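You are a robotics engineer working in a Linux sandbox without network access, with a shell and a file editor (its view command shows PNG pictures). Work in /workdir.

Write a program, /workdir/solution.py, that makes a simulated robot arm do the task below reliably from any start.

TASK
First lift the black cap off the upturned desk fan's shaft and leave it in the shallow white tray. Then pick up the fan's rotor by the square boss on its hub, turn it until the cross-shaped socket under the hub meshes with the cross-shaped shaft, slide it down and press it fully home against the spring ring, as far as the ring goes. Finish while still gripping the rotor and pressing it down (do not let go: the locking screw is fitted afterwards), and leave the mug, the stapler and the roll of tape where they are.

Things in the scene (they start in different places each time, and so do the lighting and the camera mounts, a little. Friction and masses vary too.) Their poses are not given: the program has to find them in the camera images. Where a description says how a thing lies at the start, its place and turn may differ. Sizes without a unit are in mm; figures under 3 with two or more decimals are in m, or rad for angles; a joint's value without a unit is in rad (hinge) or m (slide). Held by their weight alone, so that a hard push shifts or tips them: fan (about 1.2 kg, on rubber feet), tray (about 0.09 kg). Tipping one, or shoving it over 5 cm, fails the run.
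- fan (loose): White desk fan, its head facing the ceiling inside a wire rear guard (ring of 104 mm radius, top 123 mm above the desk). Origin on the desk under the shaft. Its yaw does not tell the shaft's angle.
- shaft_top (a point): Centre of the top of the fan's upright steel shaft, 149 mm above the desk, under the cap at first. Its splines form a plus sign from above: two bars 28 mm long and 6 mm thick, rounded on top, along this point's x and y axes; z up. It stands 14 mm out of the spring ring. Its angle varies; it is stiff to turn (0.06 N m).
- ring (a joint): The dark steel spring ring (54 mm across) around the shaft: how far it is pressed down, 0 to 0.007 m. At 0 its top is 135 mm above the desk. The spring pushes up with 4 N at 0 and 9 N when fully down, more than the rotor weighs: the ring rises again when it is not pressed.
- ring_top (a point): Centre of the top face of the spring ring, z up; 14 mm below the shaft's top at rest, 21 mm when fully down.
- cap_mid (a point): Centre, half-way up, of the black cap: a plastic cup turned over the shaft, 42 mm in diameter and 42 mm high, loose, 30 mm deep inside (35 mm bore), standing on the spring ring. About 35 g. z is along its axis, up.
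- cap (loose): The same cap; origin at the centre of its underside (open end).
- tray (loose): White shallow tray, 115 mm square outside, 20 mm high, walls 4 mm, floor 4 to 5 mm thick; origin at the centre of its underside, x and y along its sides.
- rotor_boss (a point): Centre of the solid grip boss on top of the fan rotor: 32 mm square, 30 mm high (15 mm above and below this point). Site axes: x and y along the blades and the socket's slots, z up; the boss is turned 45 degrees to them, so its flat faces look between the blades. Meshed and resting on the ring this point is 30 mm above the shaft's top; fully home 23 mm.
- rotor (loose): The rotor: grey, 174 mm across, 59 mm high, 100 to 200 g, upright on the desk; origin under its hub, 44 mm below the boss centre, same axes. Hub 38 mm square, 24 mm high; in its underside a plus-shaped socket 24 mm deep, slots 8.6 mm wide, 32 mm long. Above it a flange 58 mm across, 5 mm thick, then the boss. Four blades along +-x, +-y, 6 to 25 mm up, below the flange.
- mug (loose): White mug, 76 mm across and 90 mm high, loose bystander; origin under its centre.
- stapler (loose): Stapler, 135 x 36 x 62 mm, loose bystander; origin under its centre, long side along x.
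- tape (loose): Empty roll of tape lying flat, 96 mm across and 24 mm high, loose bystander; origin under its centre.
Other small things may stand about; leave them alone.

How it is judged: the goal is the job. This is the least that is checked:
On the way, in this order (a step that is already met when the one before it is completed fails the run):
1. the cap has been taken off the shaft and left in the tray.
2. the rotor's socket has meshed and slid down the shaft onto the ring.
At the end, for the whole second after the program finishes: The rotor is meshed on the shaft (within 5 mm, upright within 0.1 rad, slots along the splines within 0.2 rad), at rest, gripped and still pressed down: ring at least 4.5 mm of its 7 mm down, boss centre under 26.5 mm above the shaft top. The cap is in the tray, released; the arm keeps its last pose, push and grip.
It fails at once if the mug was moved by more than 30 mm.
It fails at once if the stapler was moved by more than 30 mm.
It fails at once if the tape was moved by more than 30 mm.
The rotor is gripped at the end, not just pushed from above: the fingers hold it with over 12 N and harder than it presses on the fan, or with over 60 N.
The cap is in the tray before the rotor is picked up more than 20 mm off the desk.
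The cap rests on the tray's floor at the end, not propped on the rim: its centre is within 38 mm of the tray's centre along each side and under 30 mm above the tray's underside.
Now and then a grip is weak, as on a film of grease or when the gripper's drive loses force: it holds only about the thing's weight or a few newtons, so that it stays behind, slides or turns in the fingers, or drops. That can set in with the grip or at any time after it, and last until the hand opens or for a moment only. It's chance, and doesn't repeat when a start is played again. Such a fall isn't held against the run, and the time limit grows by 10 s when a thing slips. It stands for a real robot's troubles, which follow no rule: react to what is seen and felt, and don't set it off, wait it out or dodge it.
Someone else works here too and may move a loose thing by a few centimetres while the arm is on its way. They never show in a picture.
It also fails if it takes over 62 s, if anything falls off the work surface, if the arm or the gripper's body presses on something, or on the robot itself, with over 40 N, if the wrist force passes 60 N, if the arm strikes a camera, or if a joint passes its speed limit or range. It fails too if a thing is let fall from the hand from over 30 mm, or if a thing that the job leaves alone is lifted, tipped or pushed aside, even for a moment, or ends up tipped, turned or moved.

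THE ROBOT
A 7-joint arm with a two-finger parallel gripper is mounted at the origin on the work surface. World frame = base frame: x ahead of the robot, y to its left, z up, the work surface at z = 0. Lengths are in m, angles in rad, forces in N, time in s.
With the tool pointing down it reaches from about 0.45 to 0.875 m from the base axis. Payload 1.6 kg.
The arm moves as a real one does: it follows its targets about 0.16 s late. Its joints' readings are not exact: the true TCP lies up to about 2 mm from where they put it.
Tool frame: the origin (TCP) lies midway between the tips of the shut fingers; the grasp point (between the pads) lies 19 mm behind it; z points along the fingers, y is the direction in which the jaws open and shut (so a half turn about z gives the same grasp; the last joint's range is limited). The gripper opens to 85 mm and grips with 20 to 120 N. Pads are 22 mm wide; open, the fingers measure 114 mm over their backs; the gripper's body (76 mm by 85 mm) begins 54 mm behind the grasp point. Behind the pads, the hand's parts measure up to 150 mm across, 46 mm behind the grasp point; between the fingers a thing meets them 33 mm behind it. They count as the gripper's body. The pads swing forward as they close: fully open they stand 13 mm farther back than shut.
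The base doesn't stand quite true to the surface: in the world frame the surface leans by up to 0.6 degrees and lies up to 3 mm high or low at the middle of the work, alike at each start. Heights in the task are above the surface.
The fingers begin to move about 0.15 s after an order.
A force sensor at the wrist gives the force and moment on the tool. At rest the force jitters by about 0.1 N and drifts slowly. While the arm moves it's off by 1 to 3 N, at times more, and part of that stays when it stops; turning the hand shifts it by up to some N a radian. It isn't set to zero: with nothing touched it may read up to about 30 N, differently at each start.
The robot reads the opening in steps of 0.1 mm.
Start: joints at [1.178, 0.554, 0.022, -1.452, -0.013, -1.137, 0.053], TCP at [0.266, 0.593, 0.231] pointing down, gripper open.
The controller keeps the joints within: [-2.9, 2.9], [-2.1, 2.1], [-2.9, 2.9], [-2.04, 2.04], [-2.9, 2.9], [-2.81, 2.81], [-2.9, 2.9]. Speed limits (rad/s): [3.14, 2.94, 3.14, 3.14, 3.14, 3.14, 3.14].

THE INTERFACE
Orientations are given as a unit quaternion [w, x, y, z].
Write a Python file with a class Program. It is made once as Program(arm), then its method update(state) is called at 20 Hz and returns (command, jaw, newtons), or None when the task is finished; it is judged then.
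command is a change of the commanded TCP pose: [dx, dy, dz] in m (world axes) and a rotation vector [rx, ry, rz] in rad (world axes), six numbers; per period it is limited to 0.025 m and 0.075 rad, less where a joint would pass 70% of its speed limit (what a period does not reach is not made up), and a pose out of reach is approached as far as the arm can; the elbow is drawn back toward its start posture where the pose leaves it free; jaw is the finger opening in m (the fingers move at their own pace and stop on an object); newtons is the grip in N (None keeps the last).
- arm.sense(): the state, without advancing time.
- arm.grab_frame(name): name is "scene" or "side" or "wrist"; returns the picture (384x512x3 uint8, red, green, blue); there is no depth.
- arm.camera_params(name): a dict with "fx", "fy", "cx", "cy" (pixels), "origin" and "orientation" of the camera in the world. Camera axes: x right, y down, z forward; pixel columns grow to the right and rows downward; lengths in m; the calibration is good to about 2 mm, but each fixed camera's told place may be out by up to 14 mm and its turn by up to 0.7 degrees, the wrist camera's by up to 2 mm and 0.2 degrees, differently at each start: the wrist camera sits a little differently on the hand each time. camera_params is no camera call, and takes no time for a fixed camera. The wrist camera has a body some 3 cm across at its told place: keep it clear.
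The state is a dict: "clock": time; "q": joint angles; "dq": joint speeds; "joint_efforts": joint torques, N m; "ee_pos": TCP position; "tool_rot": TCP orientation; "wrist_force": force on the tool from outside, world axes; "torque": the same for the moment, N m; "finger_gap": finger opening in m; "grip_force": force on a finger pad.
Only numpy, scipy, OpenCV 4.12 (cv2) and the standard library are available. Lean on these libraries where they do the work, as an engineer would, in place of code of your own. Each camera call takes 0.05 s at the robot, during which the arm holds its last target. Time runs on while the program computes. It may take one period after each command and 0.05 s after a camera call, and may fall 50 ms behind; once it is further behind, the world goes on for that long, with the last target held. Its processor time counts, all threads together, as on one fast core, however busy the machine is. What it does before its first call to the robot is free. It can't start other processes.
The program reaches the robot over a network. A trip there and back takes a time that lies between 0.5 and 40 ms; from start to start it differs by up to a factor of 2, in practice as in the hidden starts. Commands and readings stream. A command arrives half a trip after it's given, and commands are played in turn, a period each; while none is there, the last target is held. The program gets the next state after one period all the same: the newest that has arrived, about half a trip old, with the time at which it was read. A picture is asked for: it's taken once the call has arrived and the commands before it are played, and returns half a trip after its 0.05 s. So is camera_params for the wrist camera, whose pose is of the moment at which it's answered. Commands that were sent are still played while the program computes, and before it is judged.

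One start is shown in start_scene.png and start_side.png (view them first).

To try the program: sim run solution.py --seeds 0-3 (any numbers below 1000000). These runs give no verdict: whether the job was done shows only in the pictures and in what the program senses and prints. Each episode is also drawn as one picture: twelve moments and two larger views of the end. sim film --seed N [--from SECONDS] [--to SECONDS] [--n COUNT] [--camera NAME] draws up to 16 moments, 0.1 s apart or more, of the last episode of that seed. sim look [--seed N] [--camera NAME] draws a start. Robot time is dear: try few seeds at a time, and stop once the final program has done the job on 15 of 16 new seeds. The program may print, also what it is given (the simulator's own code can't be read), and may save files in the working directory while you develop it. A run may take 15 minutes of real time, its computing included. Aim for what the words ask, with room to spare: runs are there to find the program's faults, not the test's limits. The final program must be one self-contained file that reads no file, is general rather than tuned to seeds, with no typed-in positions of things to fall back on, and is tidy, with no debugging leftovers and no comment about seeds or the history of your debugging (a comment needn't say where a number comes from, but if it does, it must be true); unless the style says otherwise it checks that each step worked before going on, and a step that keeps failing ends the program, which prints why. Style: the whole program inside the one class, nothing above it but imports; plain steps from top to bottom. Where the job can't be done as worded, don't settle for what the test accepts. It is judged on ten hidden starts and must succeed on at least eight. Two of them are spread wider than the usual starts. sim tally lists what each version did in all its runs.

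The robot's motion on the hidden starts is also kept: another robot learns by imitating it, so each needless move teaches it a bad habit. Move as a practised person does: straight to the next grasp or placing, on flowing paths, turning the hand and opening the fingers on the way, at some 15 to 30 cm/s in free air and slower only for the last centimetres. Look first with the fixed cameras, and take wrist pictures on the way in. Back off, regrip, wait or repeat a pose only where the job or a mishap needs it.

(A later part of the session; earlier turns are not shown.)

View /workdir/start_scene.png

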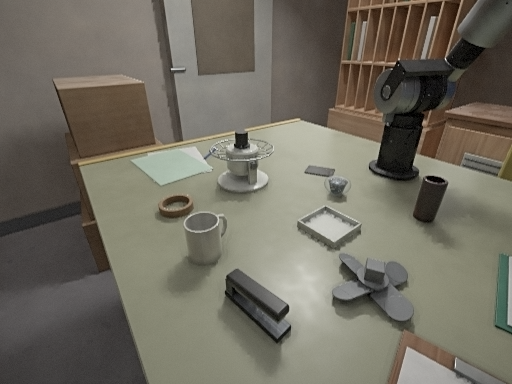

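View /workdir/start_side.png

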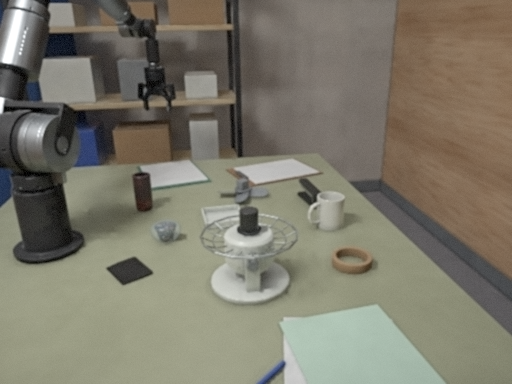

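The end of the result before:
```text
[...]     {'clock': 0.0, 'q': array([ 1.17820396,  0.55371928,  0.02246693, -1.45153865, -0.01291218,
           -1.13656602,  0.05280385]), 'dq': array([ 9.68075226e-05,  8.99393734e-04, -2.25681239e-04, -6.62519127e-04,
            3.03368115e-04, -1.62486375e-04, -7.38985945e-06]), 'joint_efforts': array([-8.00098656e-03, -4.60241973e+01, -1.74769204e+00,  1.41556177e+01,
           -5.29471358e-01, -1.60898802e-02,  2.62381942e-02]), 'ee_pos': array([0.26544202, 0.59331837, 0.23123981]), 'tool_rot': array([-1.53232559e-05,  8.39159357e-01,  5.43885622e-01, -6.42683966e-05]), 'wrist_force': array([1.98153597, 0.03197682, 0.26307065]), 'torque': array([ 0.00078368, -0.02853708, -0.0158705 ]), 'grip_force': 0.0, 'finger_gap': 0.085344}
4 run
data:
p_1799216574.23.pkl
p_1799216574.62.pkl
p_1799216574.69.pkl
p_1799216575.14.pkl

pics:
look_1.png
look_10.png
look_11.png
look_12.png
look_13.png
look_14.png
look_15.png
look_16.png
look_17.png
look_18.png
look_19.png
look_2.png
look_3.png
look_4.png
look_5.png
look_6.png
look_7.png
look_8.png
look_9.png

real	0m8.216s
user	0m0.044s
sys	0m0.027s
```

```bash
cd /workdir; cat > an.py <<'E'
import pickle,glob,numpy as np,cv2
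from scipy.spatial.transform import Rotation as R
np.set_printoptions(precision=4,suppress=True)
def rot(q): return R.from_quat([q[1],q[2],q[3],q[0]]).as_matrix()
def top(im,c,z=0,x0=0.1,x1=1.0,y0=-.6,y1=.6,res=.002):
    X,Y=np.meshgrid(np.arange(x0,x1,res),np.arange(y1,y0,-res))
    P=(np.stack([X,Y,X*0+z],-1)-c['origin'])@rot(c['orientation'])
    return cv2.remap(im,(P[...,0]/P[...,2]*c['fx']+c['cx']).astype('f4'),(P[...,1]/P[...,2]*c['fy']+c['cy']).astype('f4'),cv2.INTER_LINEAR)
if __name__=='__main__':
    rows=[]
    for f in sorted(glob.glob('data/p_*')):
        d=pickle.load(open(f,'rb'))
        T=rot(d['st']['tool_rot']);c=d['wrist'][1]
        print(T,T.T@(c['origin']-d['st']['ee_pos']),T.T@rot(c['orientation']))
        rows.append(np.vstack([top(*d[n]) for n in['scene','side']]))
    cv2.imwrite('m1.png',np.hstack(rows)[...,::-1])
E
python3 an.py | head -8
```

View /workdir/m1.png

```text
[[ 0.4084  0.9128 -0.0001]
 [ 0.9128 -0.4084 -0.    ]
 [-0.0001 -0.0001 -1.    ]] [ 0.075  -0.0079 -0.1416] [[ 0.0002 -0.9558 -0.2941]
 [ 1.      0.0003 -0.0003]
 [ 0.0004 -0.2941  0.9558]]
[[ 0.4084  0.9128 -0.0001]
 [ 0.9128 -0.4084 -0.    ]
 [-0.0001 -0.0001 -1.    ]] [ 0.075  -0.0079 -0.1416] [[ 0.0002 -0.9558 -0.2941]
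```

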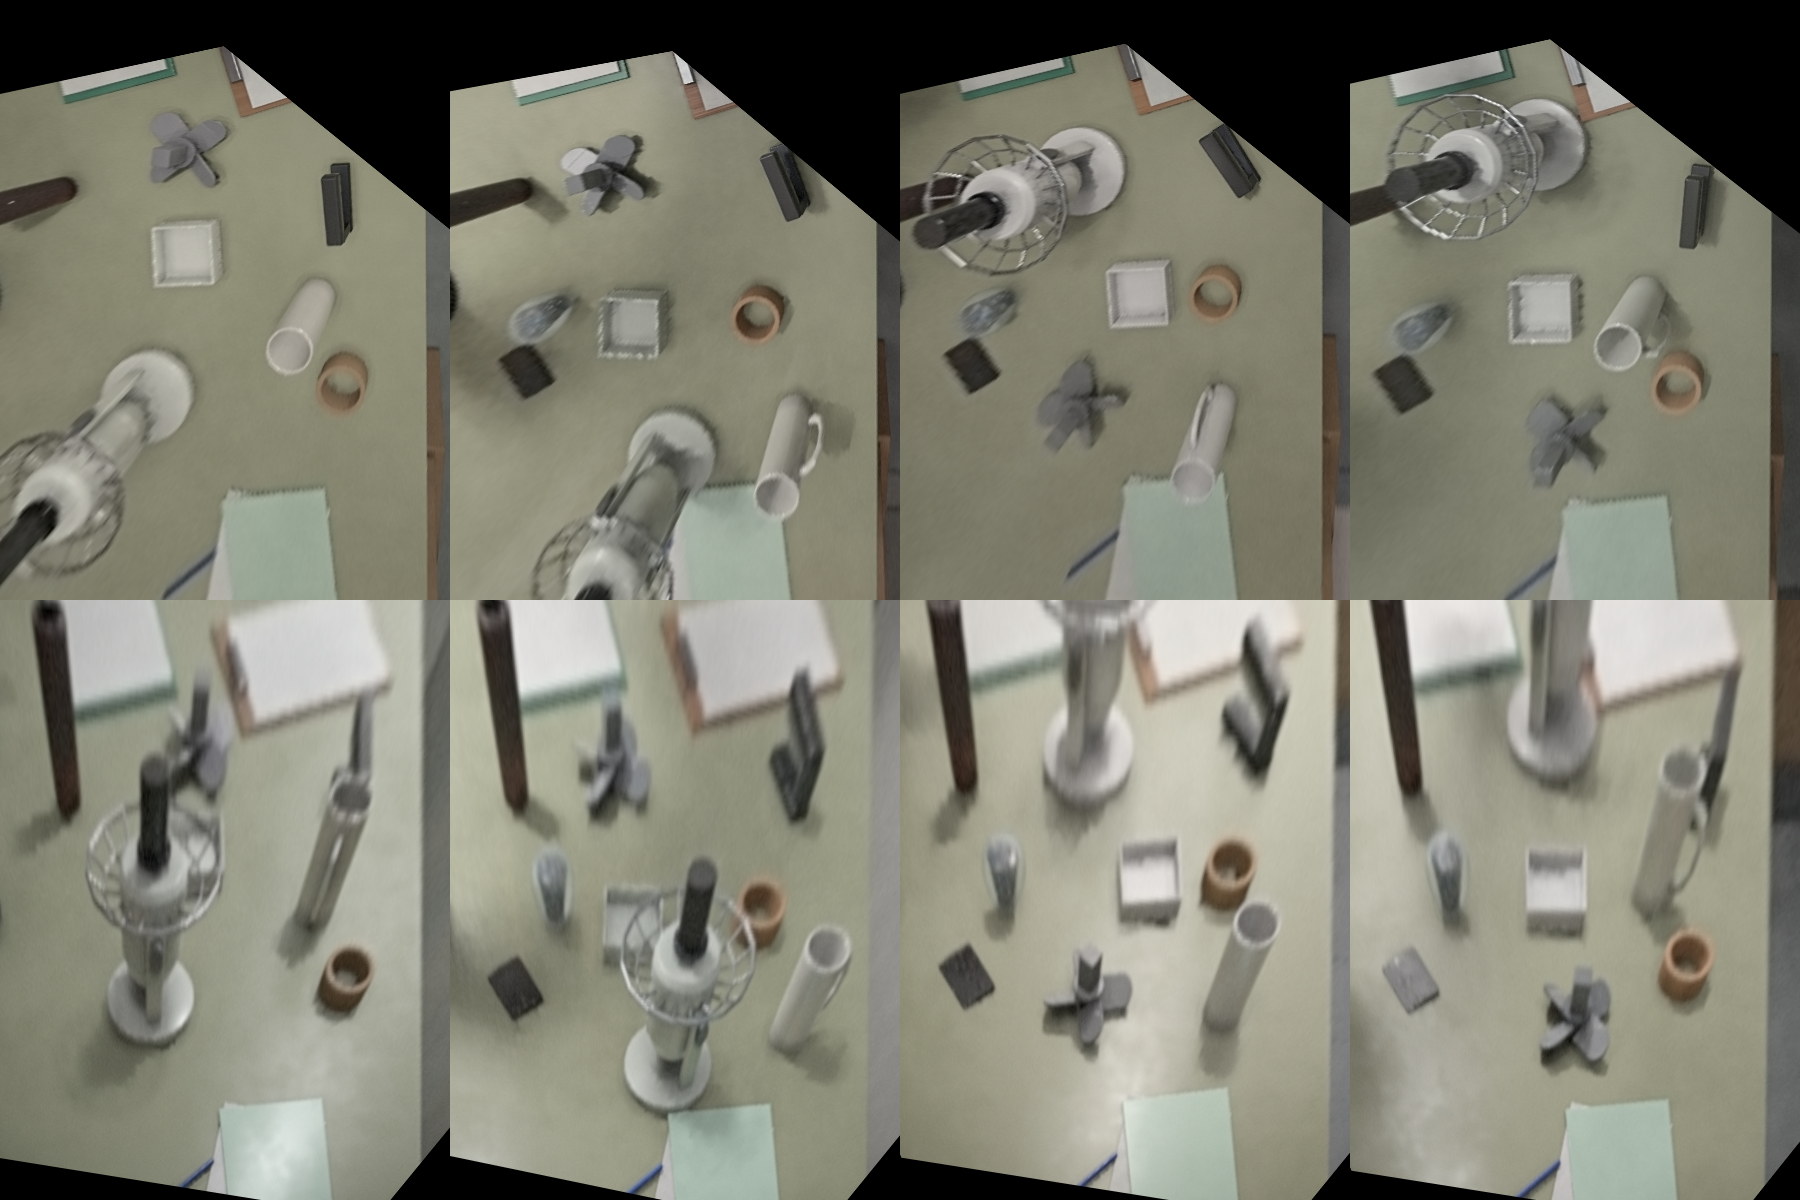

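```bash
cd /workdir; cat > explore.py <<'E'
import numpy as np, pickle, time
from scipy.spatial.transform import Rotation as R
class Program:
    def __init__(s,arm):
        s.arm=arm; s.g=None; s.log=[]; s.pics=[]; s.jaw=.085
    def update(s,st):
        s.st=st
        if s.g is None:
            s.p=st['ee_pos'].copy(); q=st['tool_rot']; s.yaw=2*np.arctan2(q[2],q[1]); s.g=s.run()
        c=next(s.g,None)
        s.log.append((st,s.p.copy(),s.yaw))
        if c is None: pickle.dump((s.log,s.pics),open('data/explore.pkl','wb'))
        return c
    def pic(s,tag):
        t0=s.arm.sense()['clock']; im=s.arm.grab_frame('wrist'); s1=s.arm.sense(); c=s.arm.camera_params('wrist'); s2=s.arm.sense()
        s.pics.append((tag,im,c,t0,s1,s2))
    def go(s,p,yaw,T,every=0,tag=''):
        p0,y0=s.p.copy(),s.yaw; n=int(T*20)
        for i in range(1,n+1):
            u=i/n; u=u*u*(3-2*u); pn=p0+(np.array(p)-p0)*u; yn=y0+(yaw-y0)*u
            c=np.r_[pn-s.p,0,0,yn-s.yaw]; s.p=pn; s.yaw=yn
            yield c,s.jaw,40
            if every and i%every==0: s.pic(tag)
    def wait(s,n,tag=None):
        for i in range(n): yield np.zeros(6),s.jaw,40
        if tag: s.pic(tag)
    def run(s):
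        yield from s.go([.49,.235,.27],1.57,2,8,'mv')
        yield from s.wait(10,'cap above')
        yield from s.go([.49,.31,.22],1.57,.8)
        yield from s.wait(10,'cap near')
        yield from s.go([.49,-.02,.2],1.57,1.8,6,'mv')
        yield from s.go([.49,-.08,.1],1.57,.8)
        yield from s.wait(10,'tray')
        yield from s.go([.54,-.264,.16],1.57,1.2)
        yield from s.wait(10,'rotor')
        yield from s.go([.54,-.264,.09],1.57,.6)
        yield from s.wait(10,'rotor2')
        s.jaw=0
        yield from s.wait(25,'shut')
        s.jaw=.06
        yield from s.go([.40,-.1,.2],1.57,1.2)
        yield from s.wait(10,'in')
        yield from s.go([.40,-.1,.05],1.57,1.)
        yield from s.wait(10,'in')
E
time sim run explore.py --seeds 0; python3 -c "
from an import *
log,pics=pickle.load(open('data/explore.pkl','rb'))
for st,p,y in log[::3]: print(round(st['clock'],3),p,st['ee_pos'],st['q'].round(2),st['wrist_force'].round(1),st['finger_gap'],round(st['grip_force'],1))
for t,im,c,t0,s1,s2 in pics: print(t,t0,s1['clock'],s2['clock'],s1['ee_pos'],s2['ee_pos'],c['origin']-rot(s2['tool_rot'])@[.075,-.0079,-.1416])
a=[p[1] for p in pics]; a=[a[i] for i in (2,3,5,6,7,9,11,13,14,15,16,18)]
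cv2.imwrite('m1.png',np.vstack([np.hstack(a[i*3:i*3+3]) for i in range(4)])[...,::-1])
"
```

View /workdir/m1.png

```text
seed 0: ran (16.81 s)
  peaks (forces smoothed over 0.04 s; joint_speed as a share of its limit): {'wrist_N': 1.31, 'joint_speed': 0.37}
seed 0 drawn, picture: /workdir/pics/film_5_0.png
1 run
0.0 [0.2659 0.5927 0.2313] [0.2654 0.5933 0.2312] [ 1.18  0.55  0.02 -1.45 -0.01 -1.14  0.05] [ 2.2  4.2 -7. ] 0.085344 0.0
0.15 [0.2717 0.5833 0.2323] [0.2655 0.5933 0.2315] [ 1.18  0.55  0.02 -1.45 -0.01 -1.14  0.05] [ 2.1  4.5 -7.1] 0.085344 0.0
0.3 [0.2837 0.5642 0.2344] [0.2686 0.5878 0.232 ] [ 1.17  0.55  0.02 -1.46 -0.01 -1.13  0.03] [ 1.4  4.9 -6.7] 0.085008 0.0
0.517 [0.3005 0.5373 0.2373] [0.2844 0.5633 0.2351] [ 1.14  0.52  0.02 -1.5  -0.01 -1.12 -0.03] [ 2.5  3.8 -7.5] 0.085008 0.0
0.667 [0.3212 0.5044 0.2409] [0.295  0.5465 0.2366] [ 1.11  0.5   0.01 -1.53 -0.01 -1.11 -0.08] [ 1.4  5.5 -6.6] 0.085008 0.0
0.817 [0.3445 0.4672 0.2449] [0.3134 0.5172 0.2396] [ 1.07  0.47  0.01 -1.57 -0.   -1.1  -0.17] [-0.1  4.4 -6.4] 0.085008 0.0
1.033 [0.3693 0.4276 0.2492] [0.3424 0.472  0.2458] [ 1.    0.43 -0.01 -1.62  0.   -1.09 -0.3 ] [ 2.1  5.2 -5.9] 0.085008 0.0
1.183 [0.3945 0.3874 0.2535] [0.3605 0.4423 0.248 ] [ 0.94  0.41 -0.01 -1.65  0.01 -1.08 -0.4 ] [ 1.9  4.1 -7.1] 0.085008 0.0
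1.333 [0.4189 0.3484 0.2577] [0.3854 0.4032 0.2526] [ 0.88  0.38 -0.02 -1.68  0.01 -1.08 -0.53] [-0.   4.7 -7.5] 0.085008 0.0
1.55 [0.4415 0.3124 0.2616] [0.4139 0.3584 0.2578] [ 0.79  0.36 -0.04 -1.7   0.01 -1.08 -0.67] [ 0.9  5.8 -6.8] 0.085008 0.0
1.7 [0.461  0.2813 0.265 ] [0.4339 0.3267 0.2609] [ 0.73  0.35 -0.05 -1.7   0.02 -1.09 -0.79] [ 1.4  4.5 -7.2] 0.085008 0.0
1.925 [0.4764 0.2568 0.2676] [0.4614 0.2803 0.265 ] [ 0.64  0.34 -0.06 -1.7   0.02 -1.1  -0.93] [ 3.1  3.5 -6.9] 0.085008 0.0
2.075 [0.4864 0.2407 0.2694] [0.4715 0.264  0.2668] [ 0.61  0.34 -0.06 -1.7   0.02 -1.1  -1.  ] [ 1.1  4.4 -7.4] 0.085008 0.0
2.225 [0.49  0.235 0.27 ] [0.4825 0.2464 0.2694] [ 0.57  0.34 -0.06 -1.69  0.02 -1.11 -1.05] [ 0.8  3.6 -6.7] 0.085008 0.0
2.45 [0.49  0.235 0.27 ] [0.4894 0.2355 0.2705] [ 0.55  0.35 -0.06 -1.68  0.02 -1.11 -1.09] [ 1.2  4.4 -7.2] 0.085008 0.0
2.6 [0.49  0.235 0.27 ] [0.4898 0.2351 0.2701] [ 0.55  0.35 -0.06 -1.68  0.02 -1.11 -1.09] [ 1.2  4.2 -7.1] 0.085008 0.0
2.75 [0.49  0.235 0.27 ] [0.4899 0.2349 0.2701] [ 0.55  0.35 -0.06 -1.68  0.02 -1.11 -1.09] [ 1.2  4.4 -7.2] 0.085008 0.0
2.975 [0.49   0.2382 0.2679] [0.49   0.2349 0.27  ] [ 0.55  0.35 -0.06 -1.68  0.02 -1.11 -1.09] [ 1.2  4.2 -7.1] 0.085008 0.0
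3.125 [0.49   0.2524 0.2584] [0.49  0.236 0.269] [ 0.55  0.35 -0.06 -1.68  0.02 -1.11 -1.09] [ 1.3  3.8 -7. ] 0.085008 0.0
3.275 [0.49   0.2725 0.245 ] [0.4906 0.2462 0.2623] [ 0.56  0.36 -0.06 -1.68  0.02 -1.1  -1.07] [ 1.6  3.6 -6.2] 0.085008 0.0
3.425 [0.49   0.2926 0.2316] [0.4903 0.2649 0.2497] [ 0.58  0.39 -0.05 -1.68  0.02 -1.08 -1.04] [ 0.6  4.  -6.3] 0.085008 0.0
3.575 [0.49   0.3068 0.2221] [0.49   0.2854 0.236 ] [ 0.6   0.42 -0.04 -1.67  0.02 -1.06 -1.01] [ 1.6  3.8 -7.2] 0.085008 0.0
3.725 [0.49 0.31 0.22] [0.4897 0.3017 0.225 ] [ 0.62  0.44 -0.03 -1.66  0.02 -1.04 -0.98] [ 0.4  4.4 -7.2] 0.085008 0.0
3.875 [0.49 0.31 0.22] [0.4897 0.3088 0.2203] [ 0.63  0.45 -0.03 -1.66  0.01 -1.04 -0.97] [ 1.4  4.5 -7.1] 0.085008 0.0
4.025 [0.49 0.31 0.22] [0.4901 0.3096 0.2203] [ 0.63  0.45 -0.03 -1.66  0.01 -1.03 -0.97] [ 1.   4.4 -6.9] 0.085008 0.0
4.175 [0.49 0.31 0.22] [0.4902 0.3097 0.2204] [ 0.63  0.45 -0.03 -1.66  0.01 -1.03 -0.97] [ 1.1  4.3 -6.9] 0.085008 0.0
4.4 [0.49   0.3035 0.2196] [0.4902 0.3099 0.2204] [ 0.63  0.45 -0.03 -1.66  0.01 -1.03 -0.97] [ 0.9  4.4 -7. ] 0.085008 0.0
4.55 [0.49   0.2856 0.2185] [0.4899 0.3083 0.2195] [ 0.63  0.45 -0.03 -1.66  0.01 -1.03 -0.98] [ 1.7  5.6 -7.5] 0.085008 0.0
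4.775 [0.49   0.2584 0.2169] [0.4901 0.2877 0.2187] [ 0.61  0.44 -0.04 -1.69  0.02 -1.02 -1.01] [ 0.8  3.8 -6.7] 0.085008 0.0
4.925 [0.49   0.2244 0.2148] [0.49   0.2684 0.2172] [ 0.58  0.42 -0.05 -1.71  0.02 -1.01 -1.04] [ 1.6  5.  -6.3] 0.085008 0.0
5.142 [0.49   0.1859 0.2125] [0.4905 0.228  0.2157] [ 0.54  0.4  -0.06 -1.76  0.03 -0.99 -1.11] [-0.4  3.7 -8.8] 0.085008 0.0
5.292 [0.49  0.145 0.21 ] [0.4903 0.1999 0.2132] [ 0.5   0.38 -0.08 -1.79  0.03 -0.97 -1.17] [ 1.9  3.7 -7.7] 0.085008 0.0
5.508 [0.49   0.1041 0.2075] [0.4905 0.1497 0.2109] [ 0.43  0.36 -0.1  -1.83  0.04 -0.95 -1.26] [ 0.7  3.4 -6.3] 0.085008 0.0
5.658 [0.49   0.0656 0.2052] [0.4905 0.1189 0.2086] [ 0.38  0.36 -0.11 -1.85  0.05 -0.94 -1.33] [ 1.6  5.2 -6.5] 0.085008 0.0
5.883 [0.49   0.0316 0.2031] [0.4903 0.0692 0.2058] [ 0.3   0.35 -0.13 -1.87  0.06 -0.93 -1.42] [ 1.3  3.3 -5.9] 0.085008 0.0
6.033 [0.49   0.0044 0.2015] [0.4904 0.0436 0.2041] [ 0.26  0.35 -0.14 -1.88  0.06 -0.92 -1.48] [ 1.5  4.4 -6.7] 0.085008 0.0
6.258 [ 0.49   -0.0135  0.2004] [0.4903 0.0071 0.2028] [ 0.19  0.35 -0.15 -1.88  0.07 -0.91 -1.56] [ 0.2  3.5 -6.6] 0.085008 0.0
6.408 [ 0.49 -0.02  0.2 ] [ 0.4902 -0.007   0.2014] [ 0.17  0.35 -0.16 -1.88  0.07 -0.91 -1.59] [ 1.   4.1 -7.1] 0.085008 0.0
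6.633 [ 0.49   -0.0255  0.1908] [ 0.4898 -0.0192  0.1998] [ 0.15  0.35 -0.16 -1.88  0.07 -0.91 -1.62] [ 1.   4.3 -6.9] 0.085008 0.0
6.783 [ 0.49   -0.039   0.1684] [ 0.491  -0.0227  0.195 ] [ 0.14  0.36 -0.16 -1.89  0.07 -0.9  -1.63] [ 0.9  4.2 -6.6] 0.085008 0.0
6.933 [ 0.49   -0.0556  0.1407] [ 0.4907 -0.0334  0.1768] [ 0.12  0.39 -0.16 -1.9   0.08 -0.85 -1.66] [ 1.1  4.7 -5.7] 0.085008 0.0
7.083 [ 0.49   -0.0706  0.1156] [ 0.4902 -0.0498  0.1508] [ 0.08  0.43 -0.16 -1.92  0.09 -0.8  -1.7 ] [ 1.4  4.5 -6.3] 0.085008 0.0
7.233 [ 0.49   -0.0793  0.1011] [ 0.4896 -0.0661  0.1246] [ 0.04  0.47 -0.16 -1.94  0.11 -0.74 -1.74] [ 1.1  5.5 -7.6] 0.085008 0.0
7.383 [ 0.49 -0.08  0.1 ] [ 0.489  -0.0771  0.1058] [ 0.02  0.5  -0.15 -1.95  0.11 -0.7  -1.77] [ 1.1  4.1 -7.3] 0.085008 0.0
7.533 [ 0.49 -0.08  0.1 ] [ 0.4896 -0.08    0.1005] [ 0.01  0.51 -0.15 -1.95  0.12 -0.69 -1.78] [ 1.4  4.4 -7.2] 0.085008 0.0
7.683 [ 0.49 -0.08  0.1 ] [ 0.4902 -0.0799  0.1004] [ 0.01  0.51 -0.15 -1.95  0.12 -0.69 -1.78] [ 1.2  4.4 -6.9] 0.085008 0.0
7.833 [ 0.4903 -0.0809  0.1003] [ 0.4903 -0.0797  0.1003] [ 0.01  0.51 -0.15 -1.95  0.12 -0.68 -1.78] [ 1.3  4.4 -6.9] 0.085008 0.0
8.058 [ 0.4937 -0.0936  0.1044] [ 0.4901 -0.0805  0.1003] [ 0.01  0.51 -0.15 -1.95  0.12 -0.68 -1.79] [ 1.4  4.8 -7.2] 0.085008 0.0
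8.208 [ 0.5003 -0.1178  0.1123] [ 0.4921 -0.0882  0.103 ] [-0.01  0.51 -0.15 -1.94  0.12 -0.7  -1.8 ] [-0.2  5.5 -6.7] 0.085008 0.0
8.358 [ 0.5088 -0.1492  0.1226] [ 0.4983 -0.1087  0.1099] [-0.05  0.51 -0.15 -1.91  0.11 -0.72 -1.83] [ 0.7  2.8 -6.9] 0.085008 0.0
8.508 [ 0.5181 -0.1835  0.1337] [ 0.5061 -0.1375  0.1191] [-0.1   0.52 -0.15 -1.87  0.11 -0.76 -1.88] [ 0.6  6.2 -7.1] 0.085008 0.0
8.658 [ 0.527  -0.2163  0.1444] [ 0.5151 -0.1708  0.1299] [-0.17  0.53 -0.14 -1.82  0.1  -0.8  -1.93] [ 1.4  2.  -8.3] 0.085008 0.0
8.808 [ 0.5344 -0.2434  0.1533] [ 0.524  -0.2043  0.1407] [-0.23  0.54 -0.13 -1.76  0.09 -0.85 -1.97] [ 1.8  4.4 -7.9] 0.085008 0.0
8.958 [ 0.539  -0.2604  0.1588] [ 0.5317 -0.2338  0.15  ] [-0.28  0.55 -0.13 -1.7   0.09 -0.89 -2.01] [ 0.8  2.8 -7. ] 0.085008 0.0
9.108 [ 0.54  -0.264  0.16 ] [ 0.537  -0.2548  0.1566] [-0.32  0.56 -0.12 -1.66  0.08 -0.92 -2.03] [ 0.6  3.5 -6.8] 0.085008 0.0
9.258 [ 0.54  -0.264  0.16 ] [ 0.5392 -0.2628  0.1591] [-0.33  0.57 -0.11 -1.64  0.07 -0.93 -2.04] [ 1.3  3.9 -6.8] 0.085008 0.0
9.408 [ 0.54  -0.264  0.16 ] [ 0.5398 -0.2632  0.1595] [-0.34  0.57 -0.1  -1.64  0.07 -0.94 -2.04] [ 1.1  4.3 -6.7] 0.085008 0.0
9.558 [ 0.54  -0.264  0.16 ] [ 0.5401 -0.2633  0.1593] [-0.34  0.57 -0.1  -1.64  0.07 -0.94 -2.03] [ 1.3  4.3 -7.1] 0.085008 0.0
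9.783 [ 0.54   -0.264   0.1491] [ 0.5405 -0.2639  0.1601] [-0.34  0.57 -0.09 -1.64  0.06 -0.94 -2.03] [ 1.2  4.1 -6.9] 0.085008 0.0
9.933 [ 0.54  -0.264  0.125] [ 0.5411 -0.2644  0.1553] [-0.35  0.57 -0.09 -1.65  0.06 -0.92 -2.03] [ 0.6  4.7 -6.5] 0.085008 0.0
10.083 [ 0.54   -0.264   0.1009] [ 0.5406 -0.2643  0.1348] [-0.35  0.59 -0.09 -1.67  0.06 -0.88 -2.03] [ 1.6  4.8 -6.7] 0.085008 0.0
10.233 [ 0.54  -0.264  0.09 ] [ 0.5397 -0.2642  0.1094] [-0.35  0.63 -0.08 -1.68  0.06 -0.84 -2.03] [-0.3  5.3 -7.1] 0.085008 0.0
10.383 [ 0.54  -0.264  0.09 ] [ 0.5392 -0.264   0.093 ] [-0.36  0.65 -0.08 -1.69  0.06 -0.81 -2.03] [ 1.1  4.2 -7.9] 0.085008 0.0
10.533 [ 0.54  -0.264  0.09 ] [ 0.54   -0.264   0.0903] [-0.36  0.65 -0.07 -1.7   0.06 -0.8  -2.03] [ 1.3  4.2 -6.9] 0.085008 0.0
10.683 [ 0.54  -0.264  0.09 ] [ 0.5402 -0.2638  0.0898] [-0.36  0.65 -0.07 -1.7   0.06 -0.8  -2.03] [ 1.4  4.2 -6.8] 0.085008 0.0
10.9 [ 0.54  -0.264  0.09 ] [ 0.5401 -0.2639  0.09  ] [-0.36  0.65 -0.07 -1.7   0.06 -0.79 -2.03] [ 1.3  4.3 -6.8] 0.085008 0.0
11.05 [ 0.54  -0.264  0.09 ] [ 0.5401 -0.264   0.0901] [-0.36  0.65 -0.07 -1.7   0.06 -0.79 -2.02] [ 1.3  4.3 -6.9] 0.080528 0.0
11.2 [ 0.54  -0.264  0.09 ] [ 0.5401 -0.264   0.09  ] [-0.37  0.65 -0.06 -1.7   0.05 -0.79 -2.02] [ 1.2  4.3 -7. ] 0.059808 0.0
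11.35 [ 0.54  -0.264  0.09 ] [ 0.5401 -0.264   0.09  ] [-0.37  0.65 -0.06 -1.7   0.05 -0.79 -2.02] [ 1.2  4.3 -6.9] 0.03696 0.0
11.5 [ 0.54  -0.264  0.09 ] [ 0.5401 -0.264   0.09  ] [-0.37  0.65 -0.06 -1.7   0.05 -0.79 -2.02] [ 1.1  4.3 -7. ] 0.013104 0.0
11.65 [ 0.54  -0.264  0.09 ] [ 0.5401 -0.264   0.09  ] [-0.37  0.65 -0.06 -1.7   0.05 -0.79 -2.02] [ 1.2  4.4 -6.8] 0.0 0.0
11.8 [ 0.54  -0.264  0.09 ] [ 0.5401 -0.264   0.09  ] [-0.37  0.65 -0.06 -1.7   0.05 -0.79 -2.02] [ 1.3  4.3 -6.9] 0.0 0.0
11.95 [ 0.54  -0.264  0.09 ] [ 0.5401 -0.264   0.09  ] [-0.37  0.65 -0.05 -1.7   0.05 -0.79 -2.02] [ 1.2  4.2 -7. ] 0.0 0.0
12.1 [ 0.5393 -0.2632  0.0906] [ 0.5401 -0.264   0.09  ] [-0.37  0.65 -0.05 -1.7   0.04 -0.79 -2.02] [ 1.2  4.2 -7. ] 0.0 0.0
12.317 [ 0.5296 -0.2519  0.0981] [ 0.5394 -0.2637  0.0902] [-0.37  0.65 -0.05 -1.7   0.04 -0.79 -2.01] [ 1.7  4.3 -7.2] 0.0 0.0
12.467 [ 0.5112 -0.2303  0.1126] [ 0.5324 -0.2564  0.0941] [-0.37  0.63 -0.05 -1.73  0.04 -0.79 -2.01] [ 0.9  5.  -7. ] 0.0196 0.0
12.617 [ 0.4873 -0.2023  0.1314] [ 0.5173 -0.2386  0.1069] [-0.34  0.58 -0.06 -1.78  0.05 -0.79 -1.99] [ 0.9  4.5 -6.1] 0.042 0.0
12.767 [ 0.4613 -0.1718  0.1519] [ 0.4962 -0.2131  0.1247] [-0.3   0.52 -0.07 -1.84  0.05 -0.79 -1.97] [ 0.3  3.9 -6.8] 0.05992 0.0
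12.917 [ 0.4363 -0.1425  0.1715] [ 0.4719 -0.1837  0.145 ] [-0.25  0.44 -0.09 -1.91  0.05 -0.79 -1.93] [ 1.4  3.6 -7.7] 0.060032 0.0
13.067 [ 0.4157 -0.1184  0.1877] [ 0.4468 -0.1539  0.1654] [-0.18  0.36 -0.11 -1.97  0.05 -0.81 -1.9 ] [ 1.9  5.1 -7. ] 0.060032 0.0
13.217 [ 0.4028 -0.1032  0.1978] [ 0.4248 -0.1278  0.1833] [-0.09  0.3  -0.17 -2.01  0.07 -0.83 -1.87] [ 0.6  4.2 -6. ] 0.060032 0.0
13.367 [ 0.4 -0.1  0.2] [ 0.4086 -0.1098  0.1956] [ 0.04  0.27 -0.27 -2.03  0.1  -0.85 -1.86] [ 1.1  4.9 -7.3] 0.060032 0.0
13.517 [ 0.4 -0.1  0.2] [ 0.4018 -0.1016  0.2004] [ 0.1   0.26 -0.33 -2.03  0.11 -0.86 -1.86] [ 0.6  5.1 -6.7] 0.060032 0.0
13.667 [ 0.4 -0.1  0.2] [ 0.4006 -0.0999  0.2007] [ 0.11  0.26 -0.34 -2.03  0.11 -0.86 -1.86] [ 1.4  4.1 -7. ] 0.060032 0.0
13.817 [ 0.4 -0.1  0.2] [ 0.4    -0.1004  0.2002] [ 0.11  0.26 -0.34 -2.03  0.12 -0.86 -1.86] [ 1.3  3.9 -7.1] 0.060032 0.0
14.033 [ 0.4    -0.1     0.1909] [ 0.3997 -0.1002  0.1998] [ 0.11  0.27 -0.34 -2.03  0.12 -0.86 -1.86] [ 1.1  4.3 -6.7] 0.060032 0.0
14.183 [ 0.4    -0.1     0.1676] [ 0.4003 -0.0997  0.195 ] [ 0.14  0.28 -0.37 -2.03  0.14 -0.85 -1.88] [ 0.9  4.6 -6. ] 0.060032 0.0
14.333 [ 0.4    -0.1     0.1362] [ 0.401  -0.0995  0.1772] [ 0.2   0.34 -0.46 -2.03  0.21 -0.81 -1.95] [ 1.3  4.4 -5.6] 0.060032 0.0
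14.483 [ 0.4    -0.1     0.1028] [ 0.4005 -0.0988  0.1484] [ 0.27  0.44 -0.57 -2.04  0.35 -0.76 -2.08] [ 0.9  4.8 -6.1] 0.060032 0.0
14.633 [ 0.4    -0.1     0.0734] [ 0.4001 -0.0985  0.1154] [ 0.33  0.55 -0.67 -2.04  0.52 -0.73 -2.24] [ 1.4  3.7 -7.4] 0.060032 0.0
14.783 [ 0.4    -0.1     0.0542] [ 0.3997 -0.099   0.0842] [ 0.35  0.66 -0.73 -2.04  0.68 -0.71 -2.39] [ 1.3  4.3 -6. ] 0.060032 0.0
14.933 [ 0.4  -0.1   0.05] [ 0.3993 -0.0998  0.0608] [ 0.36  0.74 -0.76 -2.04  0.8  -0.7  -2.5 ] [ 1.1  3.9 -7.7] 0.060032 0.0
15.083 [ 0.4  -0.1   0.05] [ 0.3992 -0.1003  0.0507] [ 0.36  0.77 -0.77 -2.04  0.86 -0.7  -2.55] [ 0.8  4.5 -7.3] 0.060032 0.0
15.233 [ 0.4  -0.1   0.05] [ 0.4001 -0.1     0.0502] [ 0.36  0.77 -0.78 -2.04  0.87 -0.7  -2.56] [ 1.3  4.1 -6.9] 0.060032 0.0
15.383 [ 0.4  -0.1   0.05] [ 0.4004 -0.0998  0.0503] [ 0.36  0.77 -0.78 -2.04  0.87 -0.7  -2.56] [ 1.1  4.1 -6.9] 0.060032 0.0
mv 0.4 0.4583 0.4667 [0.2796 0.5705 0.2338] [0.2803 0.5694 0.2339] [0.2803 0.5694 0.2339]
mv 0.8667 0.925 0.9333 [0.3294 0.4921 0.2428] [0.3307 0.4901 0.243 ] [0.3307 0.4902 0.243 ]
mv 1.3333 1.3917 1.4 [0.3952 0.3878 0.2544] [0.3965 0.3857 0.2547] [0.3965 0.3857 0.2546]
mv 1.8 1.8583 1.875 [0.4548 0.2916 0.2641] [0.4567 0.2883 0.2644] [0.4558 0.29   0.2642]
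mv 2.275 2.3417 2.35 [0.4877 0.238  0.2706] [0.4879 0.2376 0.2706] [0.4877 0.238  0.2705]
cap above 2.85 2.9167 2.925 [0.49   0.2348 0.2701] [0.49   0.2348 0.2701] [0.49   0.2349 0.27  ]
cap near 4.225 4.2917 4.3 [0.4903 0.3097 0.2204] [0.4903 0.3097 0.2204] [0.4903 0.3097 0.2203]
mv 4.6 4.6667 4.675 [0.4895 0.298  0.2183] [0.4895 0.297  0.2183] [0.4895 0.2971 0.2183]
mv 4.975 5.0333 5.0417 [0.4902 0.2463 0.2161] [0.4902 0.2445 0.216 ] [0.4902 0.2446 0.2159]
mv 5.3417 5.4 5.4083 [0.4905 0.1718 0.2117] [0.4905 0.1697 0.2116] [0.4905 0.1697 0.2116]
mv 5.7083 5.7667 5.7833 [0.4905 0.0909 0.207 ] [0.4905 0.0868 0.2068] [0.4905 0.0888 0.2068]
mv 6.0833 6.15 6.1583 [0.4904 0.0206 0.2033] [0.4904 0.0192 0.2033] [0.4904 0.0207 0.2033]
mv 6.4583 6.525 6.5333 [ 0.4899 -0.0161  0.2003] [ 0.4898 -0.0165  0.2002] [ 0.4898 -0.0161  0.2003]
tray 7.8333 7.9 7.9083 [ 0.4902 -0.0797  0.1003] [ 0.4902 -0.0797  0.1003] [ 0.4903 -0.0797  0.1003]
rotor 9.6083 9.675 9.6833 [ 0.5404 -0.2637  0.1597] [ 0.5404 -0.2637  0.1597] [ 0.5404 -0.2636  0.1597]
rotor2 10.7833 10.8417 10.85 [ 0.5401 -0.2639  0.09  ] [ 0.5401 -0.2639  0.09  ] [ 0.5401 -0.2639  0.0899]
shut 12.1 12.1583 12.1667 [ 0.5401 -0.264   0.09  ] [ 0.5401 -0.264   0.09  ] [ 0.5401 -0.264   0.09  ]
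in 13.8667 13.925 13.9333 [ 0.3998 -0.1004  0.1999] [ 0.3998 -0.1004  0.1999] [ 0.3998 -0.1004  0.1999]
in 15.4333 15.5 15.5083 [ 0.4003 -0.0998  0.0503] [ 0.4003 -0.0998  0.0503] [ 0.4003 -0.0998  0.0503]

real	0m30.223s
user	0m0.044s
sys	0m0.024s
```

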